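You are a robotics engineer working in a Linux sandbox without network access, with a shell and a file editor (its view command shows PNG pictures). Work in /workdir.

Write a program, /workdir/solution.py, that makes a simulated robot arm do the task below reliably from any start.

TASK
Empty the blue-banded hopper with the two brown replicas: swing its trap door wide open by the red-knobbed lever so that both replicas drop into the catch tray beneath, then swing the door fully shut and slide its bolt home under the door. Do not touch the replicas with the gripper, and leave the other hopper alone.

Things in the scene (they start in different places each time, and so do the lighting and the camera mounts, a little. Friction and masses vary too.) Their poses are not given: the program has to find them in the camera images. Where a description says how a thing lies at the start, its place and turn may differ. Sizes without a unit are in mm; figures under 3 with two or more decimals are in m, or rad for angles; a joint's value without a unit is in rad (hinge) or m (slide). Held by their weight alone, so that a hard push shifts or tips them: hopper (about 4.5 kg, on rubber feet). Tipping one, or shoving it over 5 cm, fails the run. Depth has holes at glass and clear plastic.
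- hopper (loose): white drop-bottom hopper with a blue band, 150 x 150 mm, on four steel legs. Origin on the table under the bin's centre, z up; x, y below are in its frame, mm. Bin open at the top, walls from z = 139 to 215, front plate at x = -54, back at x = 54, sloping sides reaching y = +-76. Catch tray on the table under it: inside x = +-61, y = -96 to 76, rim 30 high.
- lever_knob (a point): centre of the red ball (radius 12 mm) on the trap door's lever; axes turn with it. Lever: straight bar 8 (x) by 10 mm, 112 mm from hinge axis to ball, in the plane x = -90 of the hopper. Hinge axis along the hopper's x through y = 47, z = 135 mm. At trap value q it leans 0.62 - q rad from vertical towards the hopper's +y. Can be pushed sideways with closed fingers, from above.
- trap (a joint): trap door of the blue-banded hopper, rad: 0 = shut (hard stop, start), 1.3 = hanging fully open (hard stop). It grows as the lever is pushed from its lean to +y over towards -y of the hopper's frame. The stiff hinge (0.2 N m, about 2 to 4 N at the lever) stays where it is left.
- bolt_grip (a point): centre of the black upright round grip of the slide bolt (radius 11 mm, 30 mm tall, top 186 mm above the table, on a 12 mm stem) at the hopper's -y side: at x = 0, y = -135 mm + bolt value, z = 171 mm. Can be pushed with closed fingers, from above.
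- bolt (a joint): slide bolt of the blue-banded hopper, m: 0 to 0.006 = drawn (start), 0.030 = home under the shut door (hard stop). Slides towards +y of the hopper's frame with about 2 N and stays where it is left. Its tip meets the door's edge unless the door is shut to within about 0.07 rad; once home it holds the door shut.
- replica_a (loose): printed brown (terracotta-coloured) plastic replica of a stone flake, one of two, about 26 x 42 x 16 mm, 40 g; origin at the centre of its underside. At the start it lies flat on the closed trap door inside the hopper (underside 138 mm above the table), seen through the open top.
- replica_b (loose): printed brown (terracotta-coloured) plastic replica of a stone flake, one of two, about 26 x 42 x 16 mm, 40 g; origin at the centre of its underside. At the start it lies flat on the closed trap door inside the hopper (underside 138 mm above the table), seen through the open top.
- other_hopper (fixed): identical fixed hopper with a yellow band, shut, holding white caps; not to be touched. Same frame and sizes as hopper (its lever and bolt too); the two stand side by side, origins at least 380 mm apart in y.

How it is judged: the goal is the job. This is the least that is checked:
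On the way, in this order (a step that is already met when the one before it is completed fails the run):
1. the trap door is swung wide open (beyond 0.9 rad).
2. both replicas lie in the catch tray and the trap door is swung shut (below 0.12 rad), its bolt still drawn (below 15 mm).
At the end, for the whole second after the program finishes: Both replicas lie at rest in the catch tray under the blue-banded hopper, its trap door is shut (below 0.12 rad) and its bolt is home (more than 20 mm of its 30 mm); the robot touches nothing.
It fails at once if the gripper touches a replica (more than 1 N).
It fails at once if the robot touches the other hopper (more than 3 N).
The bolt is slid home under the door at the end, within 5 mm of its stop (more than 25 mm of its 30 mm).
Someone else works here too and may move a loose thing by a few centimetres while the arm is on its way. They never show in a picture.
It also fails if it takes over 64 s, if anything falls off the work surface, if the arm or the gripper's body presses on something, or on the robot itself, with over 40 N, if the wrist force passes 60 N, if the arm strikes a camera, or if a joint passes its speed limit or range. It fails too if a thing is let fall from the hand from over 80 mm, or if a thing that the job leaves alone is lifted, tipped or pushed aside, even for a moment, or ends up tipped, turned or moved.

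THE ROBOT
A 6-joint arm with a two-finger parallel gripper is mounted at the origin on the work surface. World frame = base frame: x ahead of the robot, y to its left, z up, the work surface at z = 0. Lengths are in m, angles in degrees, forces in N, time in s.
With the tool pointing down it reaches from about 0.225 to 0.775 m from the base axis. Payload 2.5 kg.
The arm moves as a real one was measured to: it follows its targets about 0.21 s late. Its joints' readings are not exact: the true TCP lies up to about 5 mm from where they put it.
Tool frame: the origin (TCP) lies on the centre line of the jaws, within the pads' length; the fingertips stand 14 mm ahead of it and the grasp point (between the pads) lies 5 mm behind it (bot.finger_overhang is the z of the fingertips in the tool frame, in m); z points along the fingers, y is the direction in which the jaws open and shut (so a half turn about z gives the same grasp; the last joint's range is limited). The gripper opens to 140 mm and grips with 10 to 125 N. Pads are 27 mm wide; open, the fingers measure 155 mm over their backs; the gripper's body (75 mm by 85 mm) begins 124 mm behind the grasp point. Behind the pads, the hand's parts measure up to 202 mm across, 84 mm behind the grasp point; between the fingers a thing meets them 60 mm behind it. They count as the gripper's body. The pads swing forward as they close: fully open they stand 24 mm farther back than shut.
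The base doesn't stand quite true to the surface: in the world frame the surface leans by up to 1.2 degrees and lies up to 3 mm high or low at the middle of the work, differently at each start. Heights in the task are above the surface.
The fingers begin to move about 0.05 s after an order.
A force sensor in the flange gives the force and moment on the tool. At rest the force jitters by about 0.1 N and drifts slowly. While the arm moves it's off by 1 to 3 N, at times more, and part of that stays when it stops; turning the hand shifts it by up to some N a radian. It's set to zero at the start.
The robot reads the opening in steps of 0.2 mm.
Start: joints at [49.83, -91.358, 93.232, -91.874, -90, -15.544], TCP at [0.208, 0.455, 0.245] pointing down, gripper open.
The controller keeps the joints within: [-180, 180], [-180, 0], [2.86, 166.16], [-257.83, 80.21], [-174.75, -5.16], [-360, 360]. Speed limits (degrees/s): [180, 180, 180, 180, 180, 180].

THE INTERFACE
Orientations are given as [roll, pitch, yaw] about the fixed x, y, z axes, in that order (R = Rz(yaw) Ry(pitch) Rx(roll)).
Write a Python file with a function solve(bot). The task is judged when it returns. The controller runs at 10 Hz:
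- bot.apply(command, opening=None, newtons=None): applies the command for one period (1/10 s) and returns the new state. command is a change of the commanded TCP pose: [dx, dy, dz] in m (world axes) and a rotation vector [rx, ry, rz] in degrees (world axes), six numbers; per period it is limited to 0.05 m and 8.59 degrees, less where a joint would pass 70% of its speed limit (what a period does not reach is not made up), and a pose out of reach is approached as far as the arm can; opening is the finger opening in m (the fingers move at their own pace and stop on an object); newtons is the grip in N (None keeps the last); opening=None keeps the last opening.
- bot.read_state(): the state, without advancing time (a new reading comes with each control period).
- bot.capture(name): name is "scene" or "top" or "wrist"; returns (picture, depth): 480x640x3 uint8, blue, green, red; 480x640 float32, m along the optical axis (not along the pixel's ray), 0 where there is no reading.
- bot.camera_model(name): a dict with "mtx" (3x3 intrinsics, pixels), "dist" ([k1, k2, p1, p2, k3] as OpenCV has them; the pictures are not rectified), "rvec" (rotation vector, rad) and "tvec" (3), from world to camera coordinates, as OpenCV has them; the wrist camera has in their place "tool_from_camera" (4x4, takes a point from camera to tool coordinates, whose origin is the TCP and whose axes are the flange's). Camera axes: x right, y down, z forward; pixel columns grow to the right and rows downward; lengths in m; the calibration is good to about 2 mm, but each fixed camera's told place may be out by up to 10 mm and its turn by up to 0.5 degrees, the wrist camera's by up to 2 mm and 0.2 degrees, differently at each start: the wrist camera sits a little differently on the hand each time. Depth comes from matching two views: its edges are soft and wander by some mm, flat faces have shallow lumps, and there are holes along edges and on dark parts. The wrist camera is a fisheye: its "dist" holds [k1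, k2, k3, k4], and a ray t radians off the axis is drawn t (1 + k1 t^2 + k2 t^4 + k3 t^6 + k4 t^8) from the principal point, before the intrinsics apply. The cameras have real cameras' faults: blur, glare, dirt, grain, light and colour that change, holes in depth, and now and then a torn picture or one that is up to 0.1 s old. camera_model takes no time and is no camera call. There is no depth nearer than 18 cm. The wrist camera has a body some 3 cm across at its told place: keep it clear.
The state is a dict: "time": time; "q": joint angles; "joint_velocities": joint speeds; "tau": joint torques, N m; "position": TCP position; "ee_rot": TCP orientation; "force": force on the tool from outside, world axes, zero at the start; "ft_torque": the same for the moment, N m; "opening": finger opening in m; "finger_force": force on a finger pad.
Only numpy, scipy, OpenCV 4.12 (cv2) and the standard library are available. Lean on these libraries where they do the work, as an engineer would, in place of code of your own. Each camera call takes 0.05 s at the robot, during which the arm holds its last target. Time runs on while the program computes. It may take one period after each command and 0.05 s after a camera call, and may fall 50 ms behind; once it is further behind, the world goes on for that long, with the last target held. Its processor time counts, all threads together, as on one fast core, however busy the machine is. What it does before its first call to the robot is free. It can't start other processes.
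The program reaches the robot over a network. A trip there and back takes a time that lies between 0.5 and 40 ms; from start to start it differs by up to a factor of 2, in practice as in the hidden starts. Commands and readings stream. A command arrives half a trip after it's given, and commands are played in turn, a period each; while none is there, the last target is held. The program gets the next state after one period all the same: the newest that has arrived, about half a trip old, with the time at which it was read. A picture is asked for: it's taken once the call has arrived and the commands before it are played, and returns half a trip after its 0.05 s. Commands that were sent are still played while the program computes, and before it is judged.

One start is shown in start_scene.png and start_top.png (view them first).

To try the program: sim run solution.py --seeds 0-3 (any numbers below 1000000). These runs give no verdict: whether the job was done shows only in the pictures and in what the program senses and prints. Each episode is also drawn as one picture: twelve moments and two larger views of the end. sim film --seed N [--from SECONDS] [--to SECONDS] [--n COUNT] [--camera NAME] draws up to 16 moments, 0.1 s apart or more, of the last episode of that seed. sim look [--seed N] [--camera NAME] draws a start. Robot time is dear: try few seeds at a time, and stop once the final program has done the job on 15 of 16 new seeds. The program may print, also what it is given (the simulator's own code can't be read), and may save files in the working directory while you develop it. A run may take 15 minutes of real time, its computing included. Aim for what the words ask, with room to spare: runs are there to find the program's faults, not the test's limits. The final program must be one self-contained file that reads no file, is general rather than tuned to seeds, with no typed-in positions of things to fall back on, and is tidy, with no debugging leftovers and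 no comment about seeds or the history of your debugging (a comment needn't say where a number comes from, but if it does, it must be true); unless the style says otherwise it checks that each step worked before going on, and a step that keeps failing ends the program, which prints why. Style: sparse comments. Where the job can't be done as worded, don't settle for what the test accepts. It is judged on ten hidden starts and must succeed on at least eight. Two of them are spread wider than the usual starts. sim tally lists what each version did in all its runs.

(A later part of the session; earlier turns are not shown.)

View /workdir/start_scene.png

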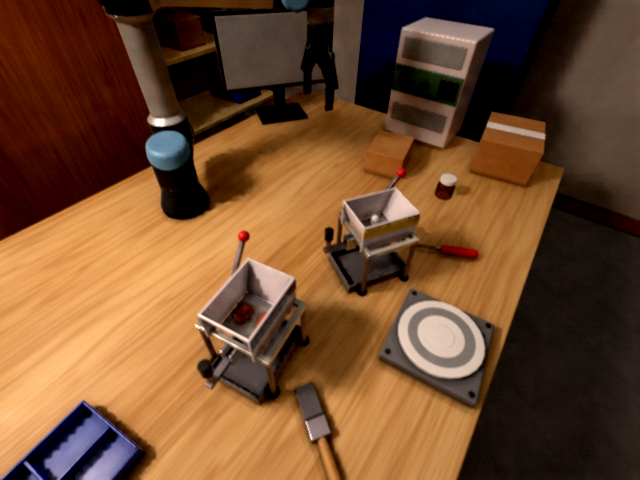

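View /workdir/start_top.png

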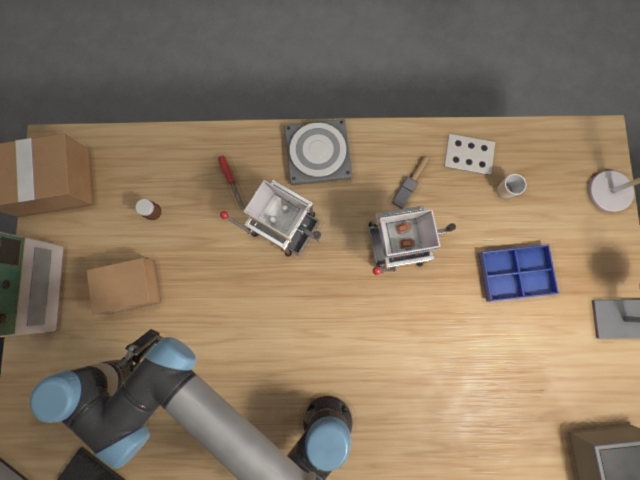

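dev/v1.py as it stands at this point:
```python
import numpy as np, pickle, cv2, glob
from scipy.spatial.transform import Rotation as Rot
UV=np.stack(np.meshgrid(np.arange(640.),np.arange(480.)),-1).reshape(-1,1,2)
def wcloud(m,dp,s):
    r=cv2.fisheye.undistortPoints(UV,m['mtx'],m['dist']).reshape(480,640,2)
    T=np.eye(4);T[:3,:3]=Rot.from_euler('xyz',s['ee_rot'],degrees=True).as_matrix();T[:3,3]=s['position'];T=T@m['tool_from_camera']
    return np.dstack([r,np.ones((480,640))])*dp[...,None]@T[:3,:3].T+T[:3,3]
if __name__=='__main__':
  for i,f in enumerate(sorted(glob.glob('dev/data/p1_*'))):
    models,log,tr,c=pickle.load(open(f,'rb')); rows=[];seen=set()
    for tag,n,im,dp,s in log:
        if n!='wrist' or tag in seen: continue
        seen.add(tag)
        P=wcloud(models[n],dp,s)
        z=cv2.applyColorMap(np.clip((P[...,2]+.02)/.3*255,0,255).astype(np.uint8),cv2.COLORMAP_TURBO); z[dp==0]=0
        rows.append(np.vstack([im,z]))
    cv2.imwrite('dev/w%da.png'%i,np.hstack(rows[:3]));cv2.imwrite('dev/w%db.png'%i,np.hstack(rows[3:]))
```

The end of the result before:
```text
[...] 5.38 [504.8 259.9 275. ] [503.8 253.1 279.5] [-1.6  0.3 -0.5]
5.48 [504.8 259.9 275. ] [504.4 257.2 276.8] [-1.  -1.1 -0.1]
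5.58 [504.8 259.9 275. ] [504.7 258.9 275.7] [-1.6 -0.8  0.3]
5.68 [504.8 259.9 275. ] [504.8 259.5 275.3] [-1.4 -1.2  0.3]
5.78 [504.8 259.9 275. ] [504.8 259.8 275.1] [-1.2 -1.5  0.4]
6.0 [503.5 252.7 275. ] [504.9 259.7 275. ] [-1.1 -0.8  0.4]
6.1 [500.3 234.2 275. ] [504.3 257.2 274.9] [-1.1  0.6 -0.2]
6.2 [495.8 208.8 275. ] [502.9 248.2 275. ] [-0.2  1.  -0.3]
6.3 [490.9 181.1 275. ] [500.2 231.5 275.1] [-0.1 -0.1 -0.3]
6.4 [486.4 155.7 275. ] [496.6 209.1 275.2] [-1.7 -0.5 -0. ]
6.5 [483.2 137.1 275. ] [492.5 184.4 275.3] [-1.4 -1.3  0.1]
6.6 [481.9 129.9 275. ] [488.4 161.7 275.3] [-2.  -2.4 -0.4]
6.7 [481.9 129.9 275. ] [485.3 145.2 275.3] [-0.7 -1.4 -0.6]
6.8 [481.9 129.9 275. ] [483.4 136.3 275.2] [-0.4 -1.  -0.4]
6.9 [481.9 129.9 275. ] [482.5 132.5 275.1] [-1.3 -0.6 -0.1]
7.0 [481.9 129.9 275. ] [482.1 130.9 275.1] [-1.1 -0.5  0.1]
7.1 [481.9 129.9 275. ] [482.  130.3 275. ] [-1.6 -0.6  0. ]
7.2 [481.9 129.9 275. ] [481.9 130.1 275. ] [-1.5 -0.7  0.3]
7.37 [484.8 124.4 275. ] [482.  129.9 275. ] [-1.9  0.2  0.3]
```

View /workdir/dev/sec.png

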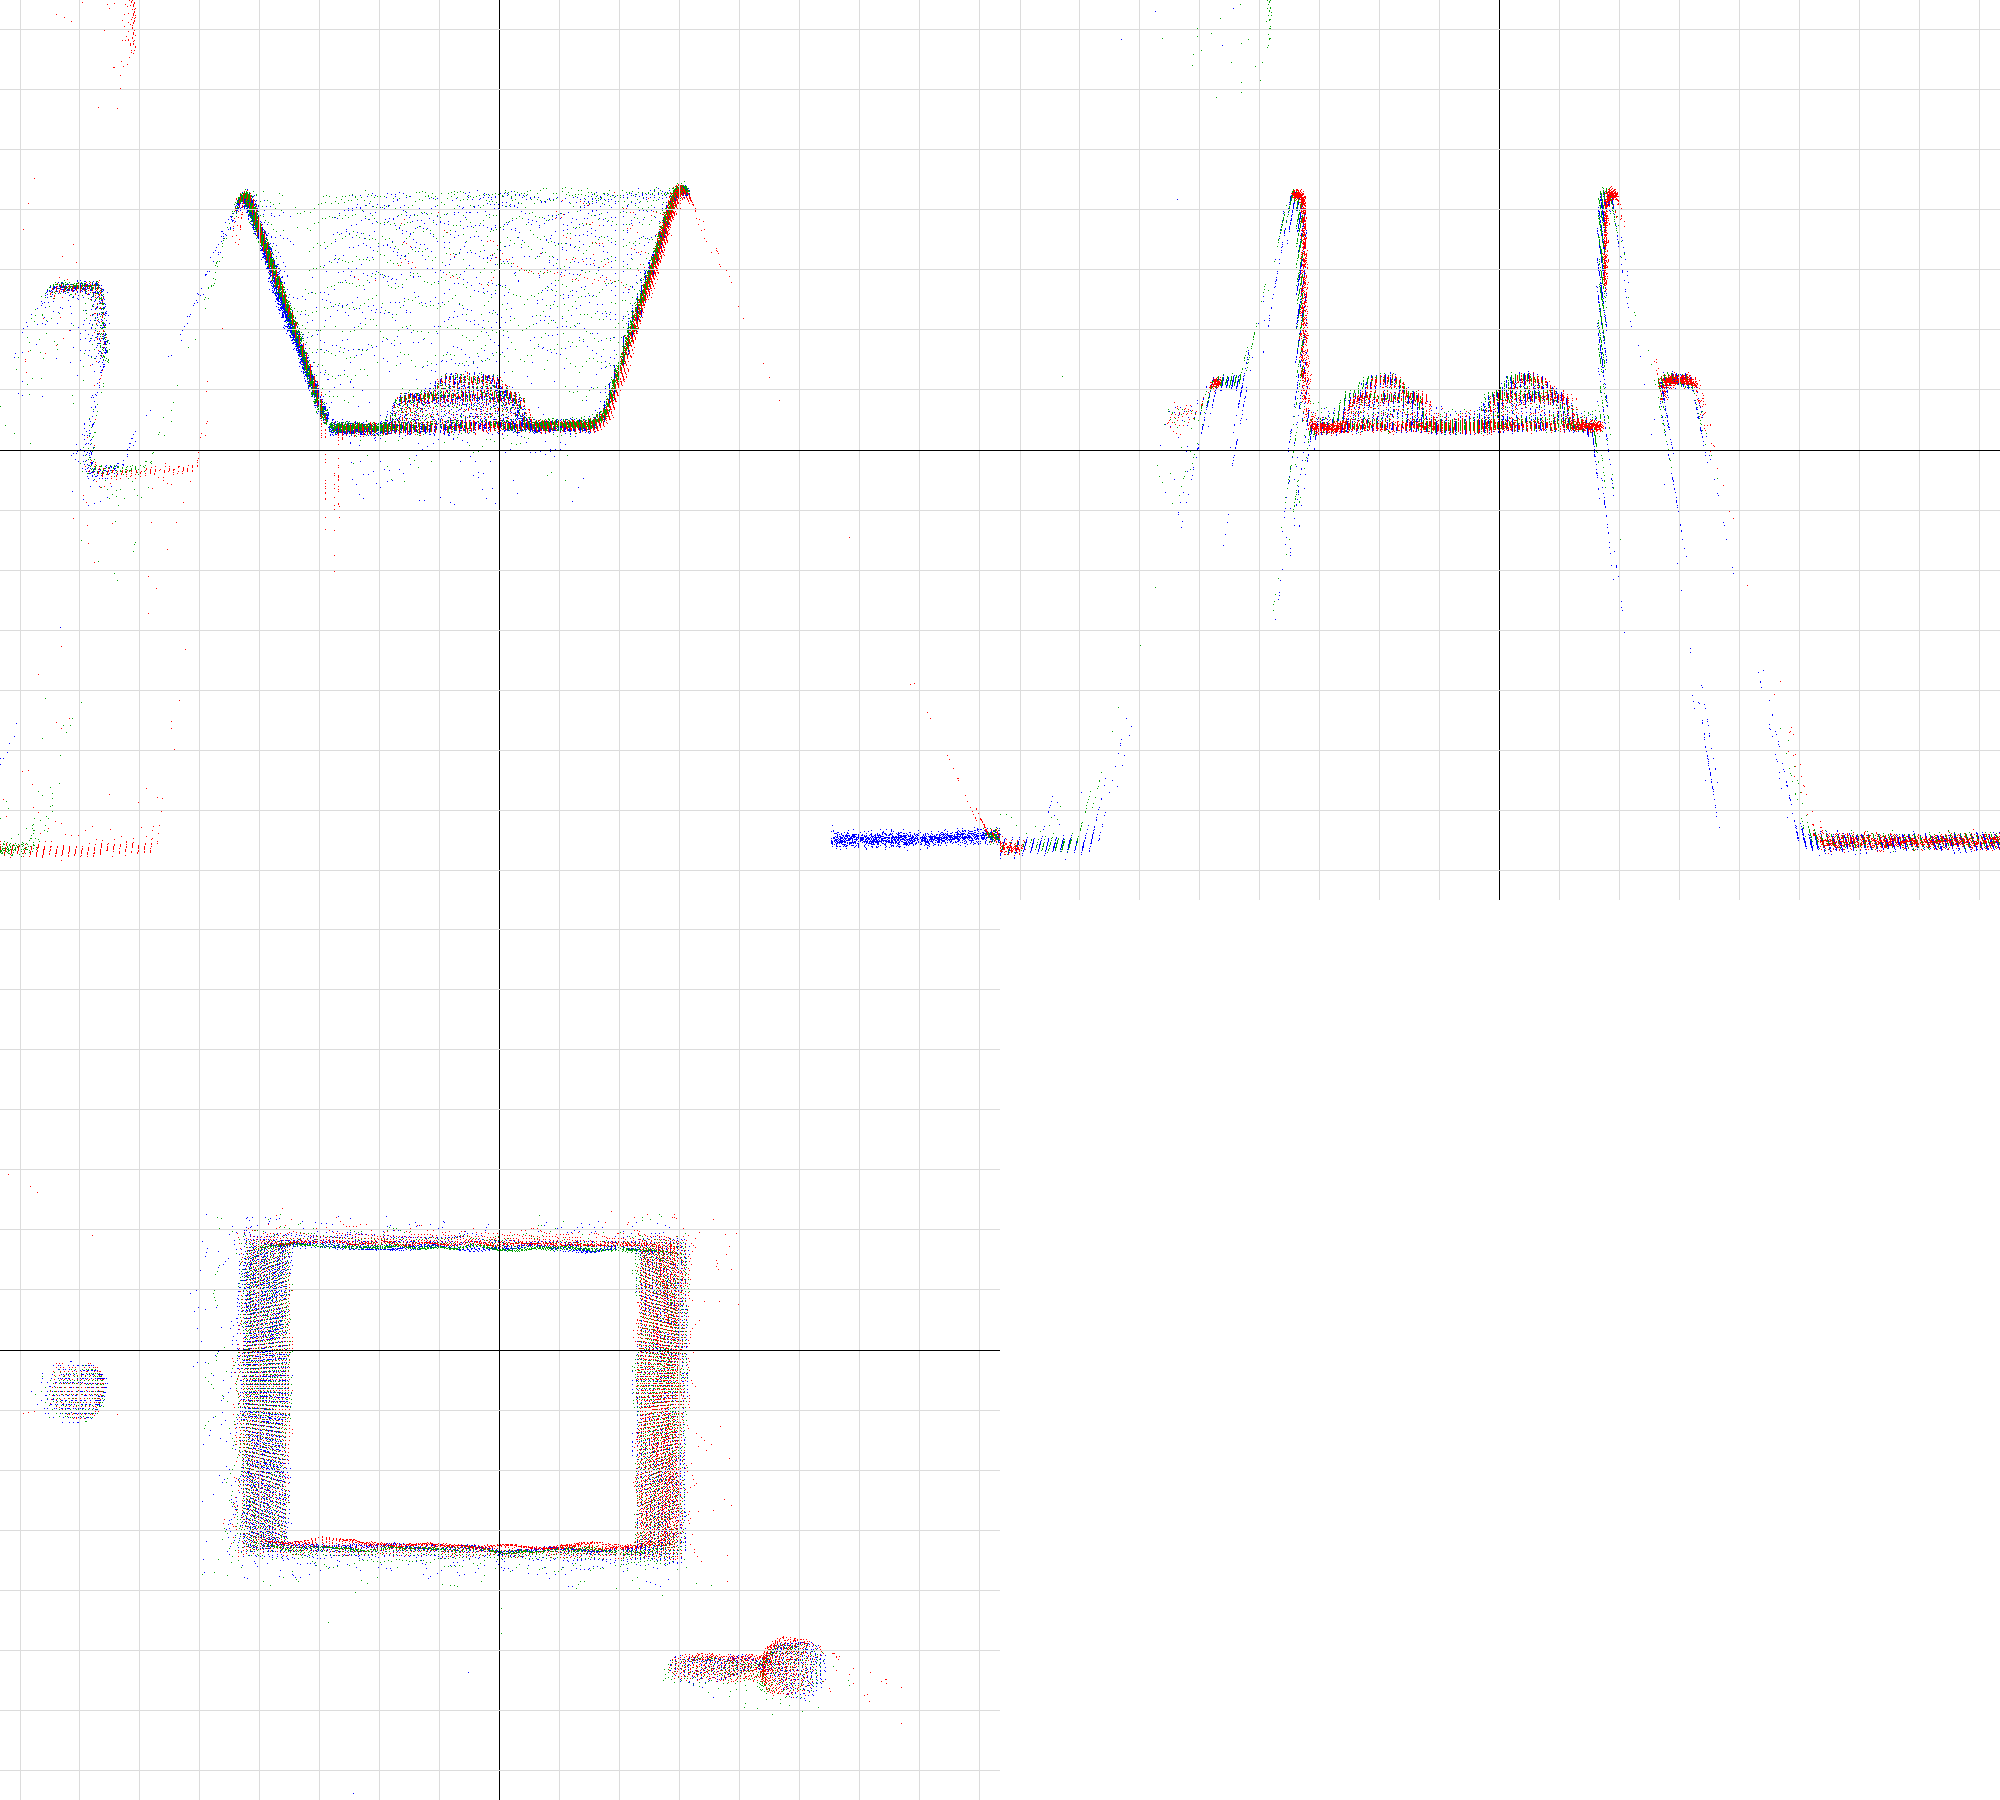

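```bash
cd /workdir; time (for s in $(seq 100 199); do echo $s $(sim look --seed $s --camera top); done > /tmp/l2.txt); python3 - <<'E'
import cv2, numpy as np
res=[]
for l in open('/tmp/l2.txt'):
    s=int(l.split()[0]); a=cv2.imread(l.split()[-1]); f=a.astype(float)+8
    r=(f[...,2]/f[...,1]); r=cv2.GaussianBlur(r,(0,0),1.5)-cv2.GaussianBlur(r,(0,0),6); r[:205]=0;r[320:]=0;r[:,:150]=0;r[:,450:]=0
    pk=[]
    for k in range(2):
        v,u=np.unravel_index(r.argmax(),r.shape);pk.append((u,v)); r[v-30:v+30,u-45:u+80]=0
    res.append((abs(pk[0][0]-pk[1][0]),s,a))
res.sort(key=lambda t:t[0]); ims=[]
for d,s,a in res[:24]:
    a=a[140:330,140:520].copy(); cv2.putText(a,str(s),(5,20),0,.6,(0,0,255),2); ims.append(a)
cv2.imwrite('dev/mont.png',np.vstack([np.hstack(ims[i:i+4]) for i in range(0,24,4)]))
E
```

View /workdir/dev/mont.png

View /workdir/pics/film_4_2.png

```text

real	12m59.241s
user	0m4.282s
sys	0m1.513s
```

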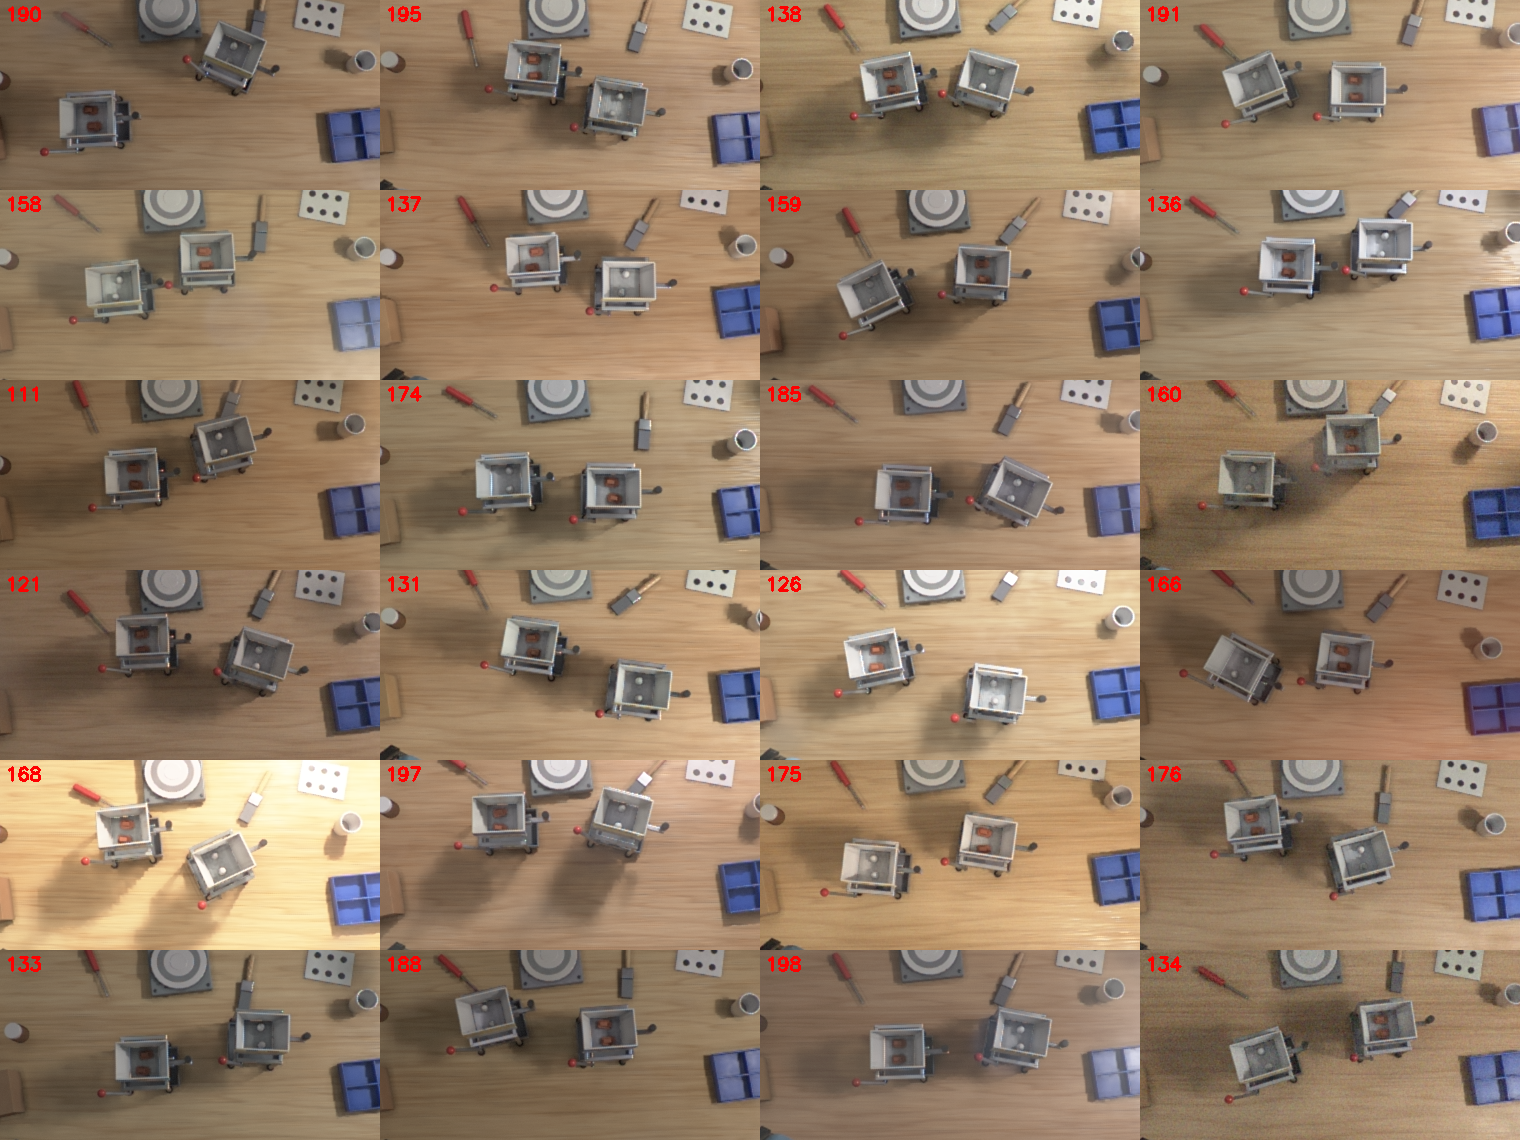

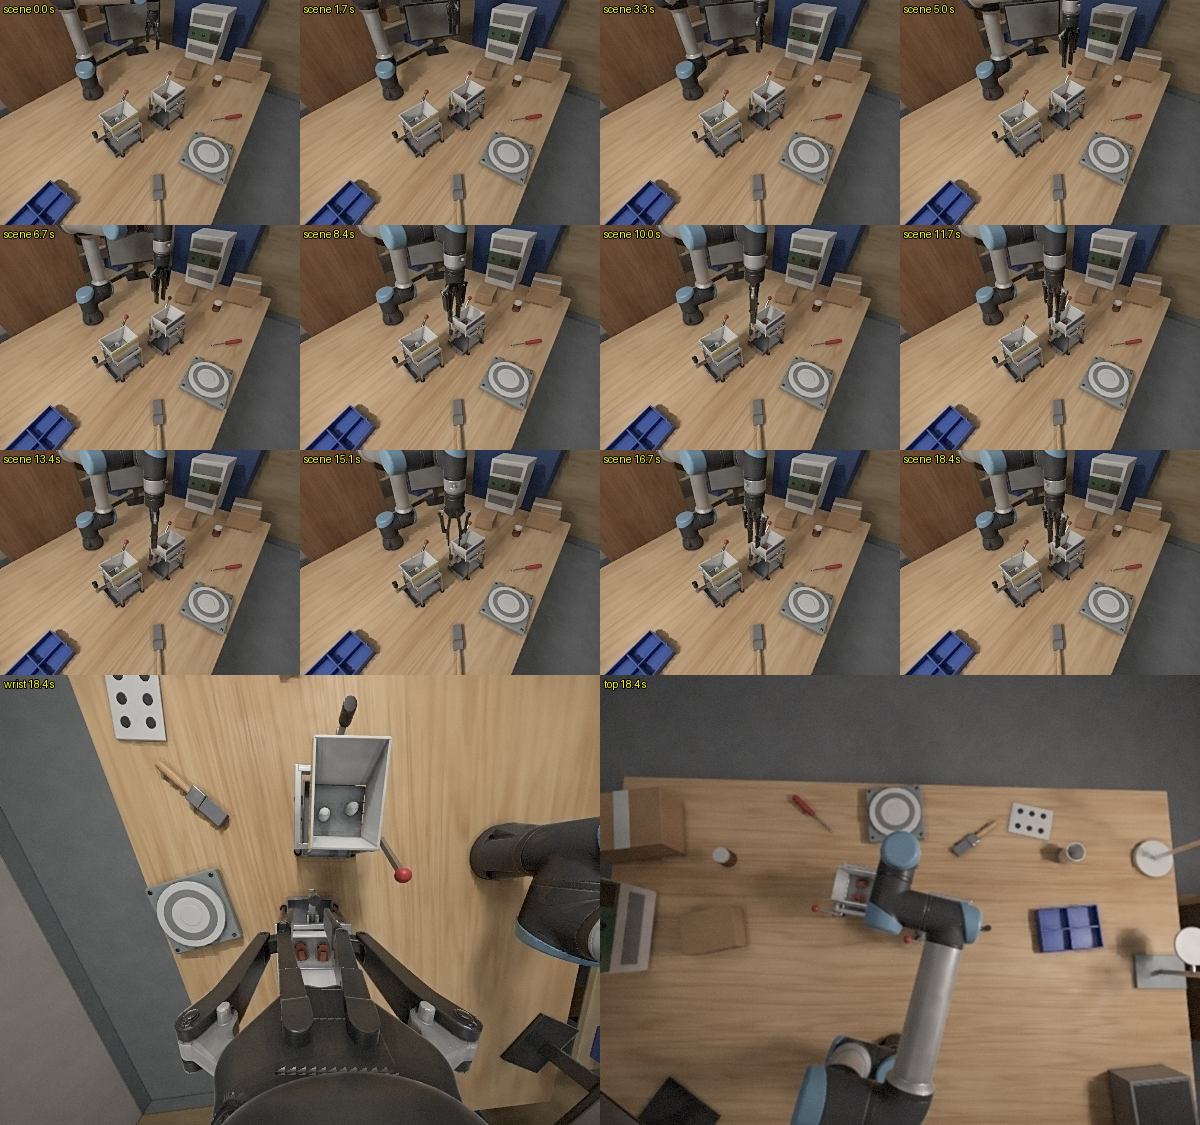

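```bash
cd /workdir; cat > solution.py <<'E'
"""Empty the hopper that holds the brown replicas, shut its trap door and bolt it.

The top camera finds the hoppers roughly; the wrist camera measures pose, lever and bolt
before and after each step. The lever's knob is carried between half-open fingers. The bolt's
grip is pinched from the sides, which needs less room than pushing it from behind.
"""
from dataclasses import dataclass

import cv2
import numpy as np
from scipy.optimize import least_squares
from scipy.spatial.transform import Rotation

# Hopper geometry in its own frame (m, rad).
FLOOR_Z, RIM_Z = 0.138, 0.215
INNER_X, FLOOR_Y, SIDE_SLOPE = 0.050, 0.045, 0.34
HINGE = np.array([-0.090, 0.047, 0.135])
LEVER_LENGTH, LEVER_LEAN, KNOB_RADIUS = 0.112, 0.62, 0.012
GRIP_Y, GRIP_TOP, GRIP_RADIUS, BOLT_TRAVEL = -0.135, 0.186, 0.011, 0.030
REPLICA_AREA = 0.0009

TRAP_OPEN, TRAP_WIDE, TRAP_SHUT = 1.22, 1.10, 0.04
BOLT_HOME = 0.027

# Heights are those of the fingertips above the table.
TRAVEL_Z, HOVER_Z, PINCH_Z = 0.320, 0.275, 0.172
KNOB_DEPTH = 0.007
CAGE_OPENING, PINCH_OPENING, PINCH_FORCE = 0.042, 0.040, 10
MIN_CLEARANCE = 0.003

PERIOD = 0.1
TRIES = 3
LAST_TRY_TIME = 52.0
CELL = 0.005
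REACH = 0.85


class Failure(Exception):
    pass


@dataclass
class Frame:
    rot: Rotation
    origin: np.ndarray

    def world(self, points):
        return np.asarray(points) @ self.rot.as_matrix().T + self.origin

    def local(self, points):
        return (np.asarray(points) - self.origin) @ self.rot.as_matrix()

    def child(self, x, y, yaw):
        return Frame(self.rot * Rotation.from_euler("z", yaw), self.world([x, y, 0.0]))

    def planar(self, frame):
        """x, y and yaw of another frame in this one."""
        x, y, _ = self.local(frame.origin)
        return np.array([x, y, (self.rot.inv() * frame.rot).as_euler("xyz")[2]])

    def tool(self, yaw=0.0):
        """Orientation of a tool that points down; at yaw 0 the jaws open along y."""
        return self.rot * Rotation.from_euler("xyz", [np.pi, 0.0, yaw])


def knob_at(trap):
    lean = LEVER_LEAN - trap
    return HINGE + LEVER_LENGTH * np.array([0.0, np.sin(lean), np.cos(lean)])


def hopper_height(x, y):
    """Height of a shut hopper seen from above."""
    knob = knob_at(0.0)
    in_bin = (abs(x) < 0.056) & (abs(y) < 0.076)
    on_lever = (abs(x - HINGE[0]) < 0.006) & (y > HINGE[1]) & (y < knob[1])
    parts = [
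        (np.hypot(x - knob[0], y - knob[1]) < KNOB_RADIUS, knob[2] + KNOB_RADIUS),
        (np.hypot(x, y - GRIP_Y) < GRIP_RADIUS, GRIP_TOP),
        (on_lever, HINGE[2] + (y - HINGE[1]) / np.tan(LEVER_LEAN)),
        (in_bin & (abs(x) > INNER_X - 0.002), RIM_Z),
        (in_bin, np.clip(FLOOR_Z + (abs(y) - FLOOR_Y) / SIDE_SLOPE, FLOOR_Z, RIM_Z)),
        ((abs(x) < 0.076) & (abs(y) < 0.076), 0.150),
        ((abs(x) < 0.008) & (y < 0) & (y > GRIP_Y), 0.125),
    ]
    return np.select(*zip(*parts), default=0.0)


def make_templates():
    """Kernels that turn the channels (h^2, h, seen) of a height map into a mean square error."""
    span = np.arange(-32, 33) * CELL
    x, y = np.meshgrid(span, span, indexing="ij")
    unseen = 0.05**2
    templates = []
    for yaw in np.radians(np.arange(-180, 180, 5)):
        c, s = np.cos(yaw), np.sin(yaw)
        height = hopper_height(c * x + s * y, c * y - s * x).astype(np.float32)
        weight = cv2.dilate(np.float32(height > 0), np.ones((7, 7)))
        weight /= weight.sum()
        kernel = np.dstack([weight, -2 * weight * height, weight * (height**2 - unseen)])
        templates.append((yaw, kernel, unseen))
    return templates


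TEMPLATES = make_templates()


class View:
    """One picture as world points with their colours, and the table plane under them."""

    def __init__(self, points, colours):
        near = (np.hypot(points[:, 0], points[:, 1]) < REACH + 0.15) & (points[:, 2] < 0.27)
        self.points = points[near]
        colours = colours[near].astype(np.float32) + 8
        self.redness = colours[:, 2] / colours[:, 1]
        self.table = self.fit_table()

    def fit_table(self):
        sample = self.points[::23]
        design = np.c_[sample[:, :2], np.ones(len(sample))]
        plane = np.zeros(3)
        for band in (0.04, 0.015, 0.008, 0.004):
            flat = abs(design @ plane - sample[:, 2]) < band
            plane = np.linalg.lstsq(design[flat], sample[flat, 2], rcond=None)[0]
        return Frame(Rotation.from_rotvec([plane[1], -plane[0], 0.0]), np.array([0, 0, plane[2]]))

    def match(self, low, high, yaw=0.0, turn=np.pi, count=1):
        """The best hopper matches with their origin between the corners low and high."""
        half = TEMPLATES[0][1].shape[0] // 2
        shape = np.ceil((np.subtract(high, low)) / CELL).astype(int) + 2 * half + 1
        points = self.table.local(self.points)
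        cells = np.rint((points[:, :2] - low) / CELL).astype(int) + half
        inside = np.all((cells >= 0) & (cells < shape), axis=1)
        height = np.full(shape, -1.0)
        np.maximum.at(height, tuple(cells[inside].T), points[inside, 2])
        seen, height = height > -0.5, np.maximum(height, 0)
        channels = np.dstack([height**2, height, seen]).astype(np.float32)
        tried = [t for t in TEMPLATES if np.cos(t[0] - yaw) >= np.cos(turn)]
        error = np.array([cv2.matchTemplate(channels, kernel, cv2.TM_CCORR) + offset
                          for _, kernel, offset in tried])
        found = []
        for _ in range(count):
            k, i, j = np.unravel_index(error.argmin(), error.shape)
            if error[k, i, j] > 0.07**2:
                break
            found.append(self.table.child(low[0] + i * CELL, low[1] + j * CELL, tried[k][0]))
            error[:, max(i - half, 0):i + half, max(j - half, 0):j + half] = np.inf
        return found

    def locate(self, guess, radius=0.08):
        """The hopper near guess, fitted to the inner faces of its bin; None if not seen."""
        x, y, yaw = self.table.planar(guess)
        found = self.match([x - radius, y - radius], [x + radius, y + radius], yaw, 0.5)
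        if not found:
            return None
        p = found[0].local(self.points)
        p = p[(abs(p[:, 0]) < 0.062) & (abs(p[:, 1]) < 0.082) & (abs(p[:, 2] - 0.185) < 0.025)]
        if len(p) < 300:
            return None
        p = p[::len(p) // 1500 + 1]
        side = FLOOR_Y + SIDE_SLOPE * (p[:, 2] - FLOOR_Z)

        def off_wall(pose):
            c, s = np.cos(pose[2]), np.sin(pose[2])
            dx, dy = p[:, 0] - pose[0], p[:, 1] - pose[1]
            return np.minimum(INNER_X - abs(c * dx + s * dy), side - abs(c * dy - s * dx))

        pose = np.zeros(3)
        for scale in (0.003, 0.001):
            pose = least_squares(off_wall, pose, loss="cauchy", f_scale=scale,
                                 x_scale=[1, 1, 15], max_nfev=15).x
        if np.mean(abs(off_wall(pose)) < 0.003) < 0.6:
            return None
        return found[0].child(*pose)

    def trap(self, hopper):
        """The trap door's angle, from the lever's knob; None if not seen."""
        p = hopper.local(self.points)
        radial = np.hypot(*(p - HINGE)[:, 1:].T)
        p = p[(abs(p[:, 0] - HINGE[0]) < 0.015) & (abs(radial - LEVER_LENGTH - 0.006) < 0.010)
              & (p[:, 2] > 0.2)]

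        def off_ball(centre, points):
            return np.linalg.norm(points - centre, axis=1) - KNOB_RADIUS

        centre = max(map(knob_at, np.arange(0, 1.31, 0.02)),
                     key=lambda c: np.sum(abs(off_ball(c, p)) < 0.003))
        p = p[abs(off_ball(centre, p)) < 0.004]
        if len(p) < 30:
            return None
        centre = least_squares(off_ball, centre, args=(p,), loss="cauchy", f_scale=0.001).x
        return LEVER_LEAN - np.arctan2(*(centre - HINGE)[1:])

    def bolt(self, hopper):
        """The bolt's value, from the top of its grip; None if not seen."""
        p = hopper.local(self.points)
        p = p[(abs(p[:, 0]) < 0.015) & (abs(p[:, 1] + 0.122) < 0.032)
              & (abs(p[:, 2] - GRIP_TOP) < 0.005)]
        if len(p) < 40:
            return None
        p = p[abs(p[:, 1] - np.median(p[:, 1])) < GRIP_RADIUS + 0.004]
        low, high = np.percentile(p[:, 1], [3, 97])
        return (low + high) / 2 - GRIP_Y if high - low > 1.2 * GRIP_RADIUS else None

    def brownness(self, hopper):
        """How much redder than the bin's floor the things on it are."""
        x, y, z = hopper.local(self.points).T
        values = self.redness[(abs(x) < 0.045) & (abs(y) < 0.045) & (z > 0.12)]
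        return np.percentile(values, 92) / np.median(values) if len(values) else 1.0

    def brown_areas(self, hopper):
        """Areas of brown seen from above: (in the bin or on its door, in the catch tray)."""
        p = hopper.local(self.points)
        x, y, z = p.T
        white = np.median(self.redness[(abs(x) < 0.056) & (abs(y) < 0.076) & (z > 0.17)])
        brown = self.redness > 1.25 * white
        upper = (abs(x) < 0.045) & (abs(y) < 0.05) & (z > 0.055) & (z < 0.18)
        tray = (abs(x) < 0.061) & (y > -0.096) & (y < 0.076) & (z > 0.007) & (z < 0.05)

        def area(region):
            cell = 0.003
            grid = np.zeros((80, 80), np.uint8)
            grid[tuple((p[region & brown, :2] / cell + 40).astype(int).T)] = 1
            return cv2.morphologyEx(grid, cv2.MORPH_OPEN, np.ones((3, 3))).sum() * cell**2

        return area(upper), area(tray)


class Robot:
    def __init__(self, bot):
        self.bot = bot
        self.models = {name: bot.camera_model(name) for name in ("top", "wrist")}
        self.rays = {}
        self.state = bot.read_state()
        self.position = self.state["position"].copy()
        self.rot = Rotation.from_euler("xyz", self.state["ee_rot"], degrees=True)
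        self.opening = self.state["opening"]

    def look(self, name):
        model = self.models[name]
        if name not in self.rays:
            pixels = np.mgrid[:480, :640][::-1].reshape(2, -1).T[:, None].astype(np.float32)
            lens = cv2.fisheye if name == "wrist" else cv2
            flat = lens.undistortPoints(np.ascontiguousarray(pixels), model["mtx"], model["dist"])
            self.rays[name] = np.c_[flat[:, 0], np.ones(len(flat))]
        picture, depth = self.bot.capture(name)
        valid = depth.ravel() > 0
        points = self.rays[name][valid] * depth.reshape(-1, 1)[valid]
        if name == "wrist":
            state = self.bot.read_state()
            mount = model["tool_from_camera"]
            tool = Frame(Rotation.from_euler("xyz", state["ee_rot"], degrees=True), state["position"])
            camera = Frame(tool.rot * Rotation.from_matrix(mount[:3, :3]), tool.world(mount[:3, 3]))
            points = camera.world(points)
        else:
            points = Frame(Rotation.from_rotvec(model["rvec"]), model["tvec"]).local(points)
        return View(points, picture.reshape(-1, 3)[valid])

    def tcp(self, hopper, tips):
        """Where the TCP is when the fingertips are at a point of the hopper's frame."""
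        swing_back = 0.024 * (self.opening / 0.140) ** 2
        return hopper.world(np.add(tips, [0, 0, self.bot.finger_overhang - swing_back]))

    def step(self, position, rot):
        turn = (rot * self.rot.inv()).as_rotvec(degrees=True)
        self.state = self.bot.apply(np.r_[position - self.position, turn],
                                    opening=self.opening, newtons=PINCH_FORCE)
        self.position, self.rot = position, rot

    def wait(self, seconds):
        for _ in range(round(seconds / PERIOD)):
            self.step(self.position, self.rot)

    def follow(self, path, speed, rot=None, limit=15.0, settle=True):
        """Pass through the points of path. Stops and returns False if the force grows by limit."""
        path = np.vstack([self.position, path])
        along = np.r_[0, np.cumsum(np.linalg.norm(np.diff(path, axis=0), axis=1))]
        first = self.rot
        turn = ((first if rot is None else rot) * first.inv()).as_rotvec()
        steps = int(max(along[-1] / speed, np.linalg.norm(turn) / 0.9, 0.2) / PERIOD) + 1
        share = np.linspace(0, 1, steps + 1)[1:]
        if speed > 0.02:
            share = share**2 * (3 - 2 * share)
        rest = self.state["force"]
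        for k, u in enumerate(np.r_[share, np.ones(8 if settle else 0)]):
            target = np.array([np.interp(u * along[-1], along, axis) for axis in path.T])
            self.step(target, Rotation.from_rotvec(u * turn) * first)
            if np.linalg.norm(self.state["force"] - rest) > limit:
                self.step(self.state["position"].copy(), self.rot)
                self.wait(0.3)
                return False
            if k > steps and np.linalg.norm(self.state["position"] - target) < 0.0004:
                break
        return True

    def travel(self, path, rot=None, speed=0.25, settle=True):
        if not self.follow(path, speed, rot, limit=25.0, settle=settle):
            raise Failure("the hand met something on its way")


def finger_clearance(points, tips, yaw):
    """Least distance from points to two fingers lowered straight down to tips, jaws along x."""
    x, y, z = Frame(Rotation.from_euler("z", yaw), np.asarray(tips)).local(points).T
    knuckle = z > 0.045
    gap_x = abs(x) - PINCH_OPENING / 2 - np.where(knuckle, 0.025, 0.008)
    gap_y = abs(y) - np.where(knuckle, 0.016, 0.0135)
    return np.linalg.norm(np.maximum([gap_x, gap_y, -z], 0), axis=0).min()


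class Job:
    def __init__(self, bot):
        self.robot = Robot(bot)
        self.hopper = self.other = self.view = None

    def run(self):
        self.find_hopper()
        self.attempt(self.empty, "the replicas stay in the hopper, or its door will not open wide")
        landed = self.check_tray()
        self.attempt(self.shut, "the trap door will not shut")
        self.attempt(self.slide_bolt, "the bolt will not go home")
        if not landed:
            raise Failure("the hopper is empty, shut and bolted, "
                          "but both replicas were not seen in the tray")

    def attempt(self, step, complaint):
        for count in range(TRIES):
            if self.robot.state["time"] > LAST_TRY_TIME:
                raise Failure(f"out of time: {complaint}")
            if step(count):
                return
        raise Failure(complaint)

    def observe(self, read=None):
        """Update the hopper's pose from the wrist camera and return read(view, hopper)."""
        for _ in range(TRIES):
            self.view = self.robot.look("wrist")
            hopper = self.view.locate(self.hopper)
            if hopper is not None:
                self.hopper = hopper
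                value = read(self.view, hopper) if read else hopper
                if value is not None:
                    return value
        raise Failure("the wrist camera cannot make out the hopper, its knob or its bolt")

    def go(self, x, y, z=HOVER_Z, yaw=0.0):
        self.robot.travel([self.robot.tcp(self.hopper, [x, y, z])], self.hopper.tool(yaw))

    def rise(self):
        """Lift the fingers straight up to the hover height."""
        x, y, _ = self.hopper.local(self.robot.position)
        self.robot.travel([self.robot.tcp(self.hopper, [x, y, HOVER_Z])], speed=0.12)

    def lower(self, tips, yaw):
        """Lower the fingers to tips. False, and back up, if blocked or if the hopper has moved."""
        robot = self.robot
        target = robot.tcp(self.hopper, tips)
        self.go(*tips[:2], yaw=yaw)
        if robot.follow([target], 0.06, limit=8.0):
            self.observe()
            if np.linalg.norm(robot.tcp(self.hopper, tips) - target) < 0.005:
                return True
        self.rise()
        return False

    def find_hopper(self):
        robot = self.robot
        for _ in range(TRIES):
            view = robot.look("top")
            hoppers = view.match([0.2, -0.6], [REACH, 0.6], count=2)
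            if len(hoppers) == 2:
                break
        else:
            raise Failure("the top camera does not show two hoppers")
        hoppers.sort(key=view.brownness, reverse=True)
        robot.opening = CAGE_OPENING
        robot.travel([np.r_[robot.position[:2], TRAVEL_Z]], settle=False)
        for self.hopper, self.other in (hoppers, hoppers[::-1]):
            self.go(HINGE[0], 0.0, TRAVEL_Z)
            if self.observe(View.brown_areas)[0] > REPLICA_AREA:
                self.other = self.view.locate(self.other, radius=0.04) or self.other
                return
        raise Failure("neither hopper holds the brown replicas")

    def swing(self, goal, trap):
        """Carry the knob from the door angle trap to goal; returns the angle then seen."""
        robot = self.robot
        sink = np.array([0, 0, -KNOB_DEPTH])
        for _ in range(TRIES):
            self.go(*knob_at(trap)[:2])
            trap = self.observe(View.trap)
            if self.lower(knob_at(trap) + sink, 0.0):
                break
        else:
            raise Failure("the fingers will not go down around the lever's knob")
        play = np.array([0, np.sign(trap - goal) * (CAGE_OPENING / 2 - KNOB_RADIUS), 0])

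        def arc(start, end):
            return [robot.tcp(self.hopper, knob_at(q) + sink + play)
                    for q in np.linspace(start, end, 30)]

        if goal > 0:
            robot.follow(arc(trap, goal), 0.05, limit=11.0)
        elif robot.follow(arc(trap, min(trap, 0.05)), 0.06, limit=11.0):
            robot.follow(arc(min(trap, 0.05), -0.05), 0.007, limit=5.0)
        robot.travel([robot.position - self.hopper.rot.apply(play)], speed=0.05, settle=False)
        self.rise()
        return self.observe(View.trap)

    def empty(self, count):
        trap = self.observe(View.trap)
        if trap > TRAP_WIDE:
            trap = self.swing(0.7, trap)
        trap = self.swing(TRAP_OPEN + 0.025 * count, trap)
        left, _ = self.view.brown_areas(self.hopper)
        print(f"door opened to {trap:.2f} rad")
        return trap > TRAP_WIDE and left < 0.25 * REPLICA_AREA

    def check_tray(self):
        """Look down through the open door from either side of the bin."""
        _, area = self.view.brown_areas(self.hopper)
        if area < 1.3 * REPLICA_AREA:
            self.go(HINGE[0], 0.06)
            _, area = self.observe(View.brown_areas)
        print(f"{area * 1e4:.0f} cm2 of brown seen in the tray")
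        return area >= 1.3 * REPLICA_AREA

    def shut(self, count):
        trap = self.swing(0.0, self.observe(View.trap))
        print(f"door shut to {trap:.3f} rad")
        return trap < TRAP_SHUT

    def plan_pinch(self, bolt):
        """Offset along the bolt and twist of a pinch that keeps clear of both hoppers."""
        x, y = np.mgrid[-0.11:0.11:0.003, -0.15:0.13:0.003].reshape(2, -1)
        shape = np.c_[x, y, hopper_height(x, y)]
        shape = shape[shape[:, 2] > PINCH_Z - 0.015]
        own = shape[shape[:, 1] > -0.1]
        other = self.hopper.local(self.other.world(shape))

        def clearance(offset, twist):
            start, end = ([0, GRIP_Y + b + offset, PINCH_Z] for b in (bolt, BOLT_TRAVEL))
            return min(finger_clearance(other, start, twist), finger_clearance(other, end, twist),
                       finger_clearance(own, end, twist))

        options = [(offset, twist) for twist in np.radians([0, 8, -8, 16, -16, 24, -24])
                   for offset in (0.0, 0.003, 0.006)]
        best = max(options, key=lambda option: min(clearance(*option), 0.012))
        if clearance(*best) < MIN_CLEARANCE:
            raise Failure("the other hopper leaves the fingers no room at the bolt")
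        return best

    def slide_bolt(self, count):
        robot = self.robot
        robot.opening = PINCH_OPENING
        self.go(0.0, GRIP_Y, yaw=np.pi / 2)
        bolt = self.observe(View.bolt)
        offset, twist = self.plan_pinch(bolt)

        def tips(value):
            return [0, GRIP_Y + value + offset, PINCH_Z]

        if not self.lower(tips(bolt), np.pi / 2 + twist):
            return False
        near, beyond = (robot.tcp(self.hopper, tips(value))
                        for value in (max(bolt, BOLT_TRAVEL - 0.005), BOLT_TRAVEL + 0.005))
        robot.opening = 2 * GRIP_RADIUS - 0.004
        robot.wait(0.6)
        if robot.follow([near], 0.02, limit=11.0):
            robot.follow([beyond], 0.007, limit=5.0)
        robot.opening = PINCH_OPENING
        robot.wait(0.6)
        self.rise()
        bolt = self.observe(View.bolt)
        print(f"bolt at {bolt * 1000:.1f} mm")
        return bolt > BOLT_HOME


def solve(bot):
    try:
        Job(bot).run()
        print("done: replicas in the tray, door shut, bolt home")
    except Failure as why:
        print(f"stopped: {why}")
E
cat > dev/off.py <<'E'
import sys,pickle,glob,time; sys.path.insert(0,'/workdir')
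import numpy as np, solution as S
class Fake:
    finger_overhang=.014
    def __init__(s,models,st): s.m=models;s.st=st
    def camera_model(s,n): return s.m[n]
    def read_state(s): return s.st
    def capture(s,n): return s.pic
if __name__=='__main__':
  np.set_printoptions(precision=4,suppress=True)
  W=S.Frame(S.Rotation.identity(),np.zeros(3))
  for f in sorted(glob.glob('dev/data/p1_*')):
    models,log,tr,c=pickle.load(open(f,'rb')); b=Fake(models,log[0][4]); r=S.Robot(b)
    for tag,n,im,dp,s in log:
        if n=='scene': continue
        b.pic=(im,dp); b.st=s; t=time.process_time(); v=r.look(n); t1=time.process_time()
        if n=='top':
            hs=v.match([.2,-.6],[.85,.6],count=3); hs.sort(key=v.brownness,reverse=True); print([(W.planar(h),v.brownness(h)) for h in hs],t1-t,time.process_time()-t1); h,o=hs[:2]
        else:
            g=v.locate(h); t2=time.process_time()
            if g is None: print(tag,None); continue
            print(tag,g.origin,g.rot.as_euler('xyz',degrees=True),v.trap(g),v.bolt(g),np.array(v.brown_areas(g)),np.round([t1-t,t2-t1,time.process_time()-t2],2)); oo=v.locate(o,.04); print('     other',oo and W.planar(oo))
E
python3 dev/off.py
```

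```text
[(array([ 0.5949, -0.13  ,  0.1746]), np.float32(1.4324627)), (array([ 0.6399,  0.155 , -0.5236]), np.float32(1.0274218)), (array([ 0.2   ,  0.56  , -0.4364]), np.float32(1.011689))] 0.360830365 2.5996832999999997
high [ 0.5985 -0.1418 -0.0016] [ 0.0057  0.8807 10.5354] 0.001263580621214233 0.005042676069289764 [0.002 0.   ] [0.24 0.48 0.09]
     other [ 0.6417  0.1376 -0.5188]
high [ 0.5987 -0.142  -0.0015] [ 0.0087  0.8633 10.6956] -0.008425254364259893 0.005846033044423604 [0.0021 0.    ] [0.08 0.5  0.08]
     other [ 0.6417  0.1377 -0.5191]
knob [ 0.599  -0.1412 -0.0013] [ 0.0285  0.8621 10.531 ] 0.0010030581319009357 0.00609030685511075 [0.0022 0.    ] [0.1  0.48 0.09]
     other [ 0.6426  0.1382 -0.5144]
knob [ 0.5991 -0.1412 -0.0012] [ 0.0252  0.8583 10.4216] 0.005220869821840668 0.005734265592886173 [0.0022 0.    ] [0.11 0.48 0.09]
     other [ 0.6427  0.1382 -0.513 ]
open [ 0.5979 -0.1419 -0.0015] [-0.0093  0.8835 10.4548] -0.0025449616907630146 0.0057879868255378 [0.0022 0.    ] [0.1  0.5  0.08]
     other [ 0.6411  0.1372 -0.5125]
bolt0 [ 0.5969 -0.1427 -0.0021] [-0.0328  0.8853 10.6988] -0.00036765273910022156 0.004973386839591504 [0.0023 0.    ] [0.09 0.5  0.08]
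     other None
bolt90 [ 0.5968 -0.1428 -0.0024] [-0.0894  0.847  10.4315] -0.00012441401848539702 0.005071791274474408 [0.0022 0.    ] [0.1  0.5  0.08]
     other None
bolt-90 None
[(array([ 0.57  ,  0.135 , -0.1746]), np.float32(1.453206)), (array([ 0.475 , -0.155 , -0.2618]), np.float32(1.0484297)), (array([ 0.2   ,  0.5349, -0.4363]), np.float32(1.0041363))] 0.3705877500000003 2.6591492960000007
high [ 0.5573  0.1267 -0.0014] [ 0.7439 -0.2468 -9.4107] 0.006599394028129146 0.005952013357320679 [0. 0.] [0.61 0.48 0.08]
     other None
high [ 0.5572  0.1268 -0.0014] [ 0.7496 -0.2395 -9.6449] 0.006872078590560826 0.006144474721744092 [0. 0.] [0.07 0.5  0.09]
     other None
knob None
knob None
open [ 0.5571  0.1267 -0.0011] [ 0.7335 -0.242  -9.34  ] 0.002075255145255306 0.0061740017898576915 [0.0021 0.    ] [0.13 0.49 0.08]
     other None
bolt0 [ 0.5601  0.1257 -0.0017] [ 0.6795 -0.2729 -8.8525] 0.001347141430852683 0.00676934847039104 [0.002 0.   ] [0.07 0.5  0.1 ]
     other [ 0.4675 -0.1568 -0.1996]
bolt90 [ 0.5593  0.1272 -0.0015] [ 0.7984 -0.3377 -9.546 ] 0.004745809032090875 0.005980776650281405 [0.0011 0.    ] [0.08 0.5  0.08]
     other None
bolt-90 None
```

View /workdir/dev/w1a.png

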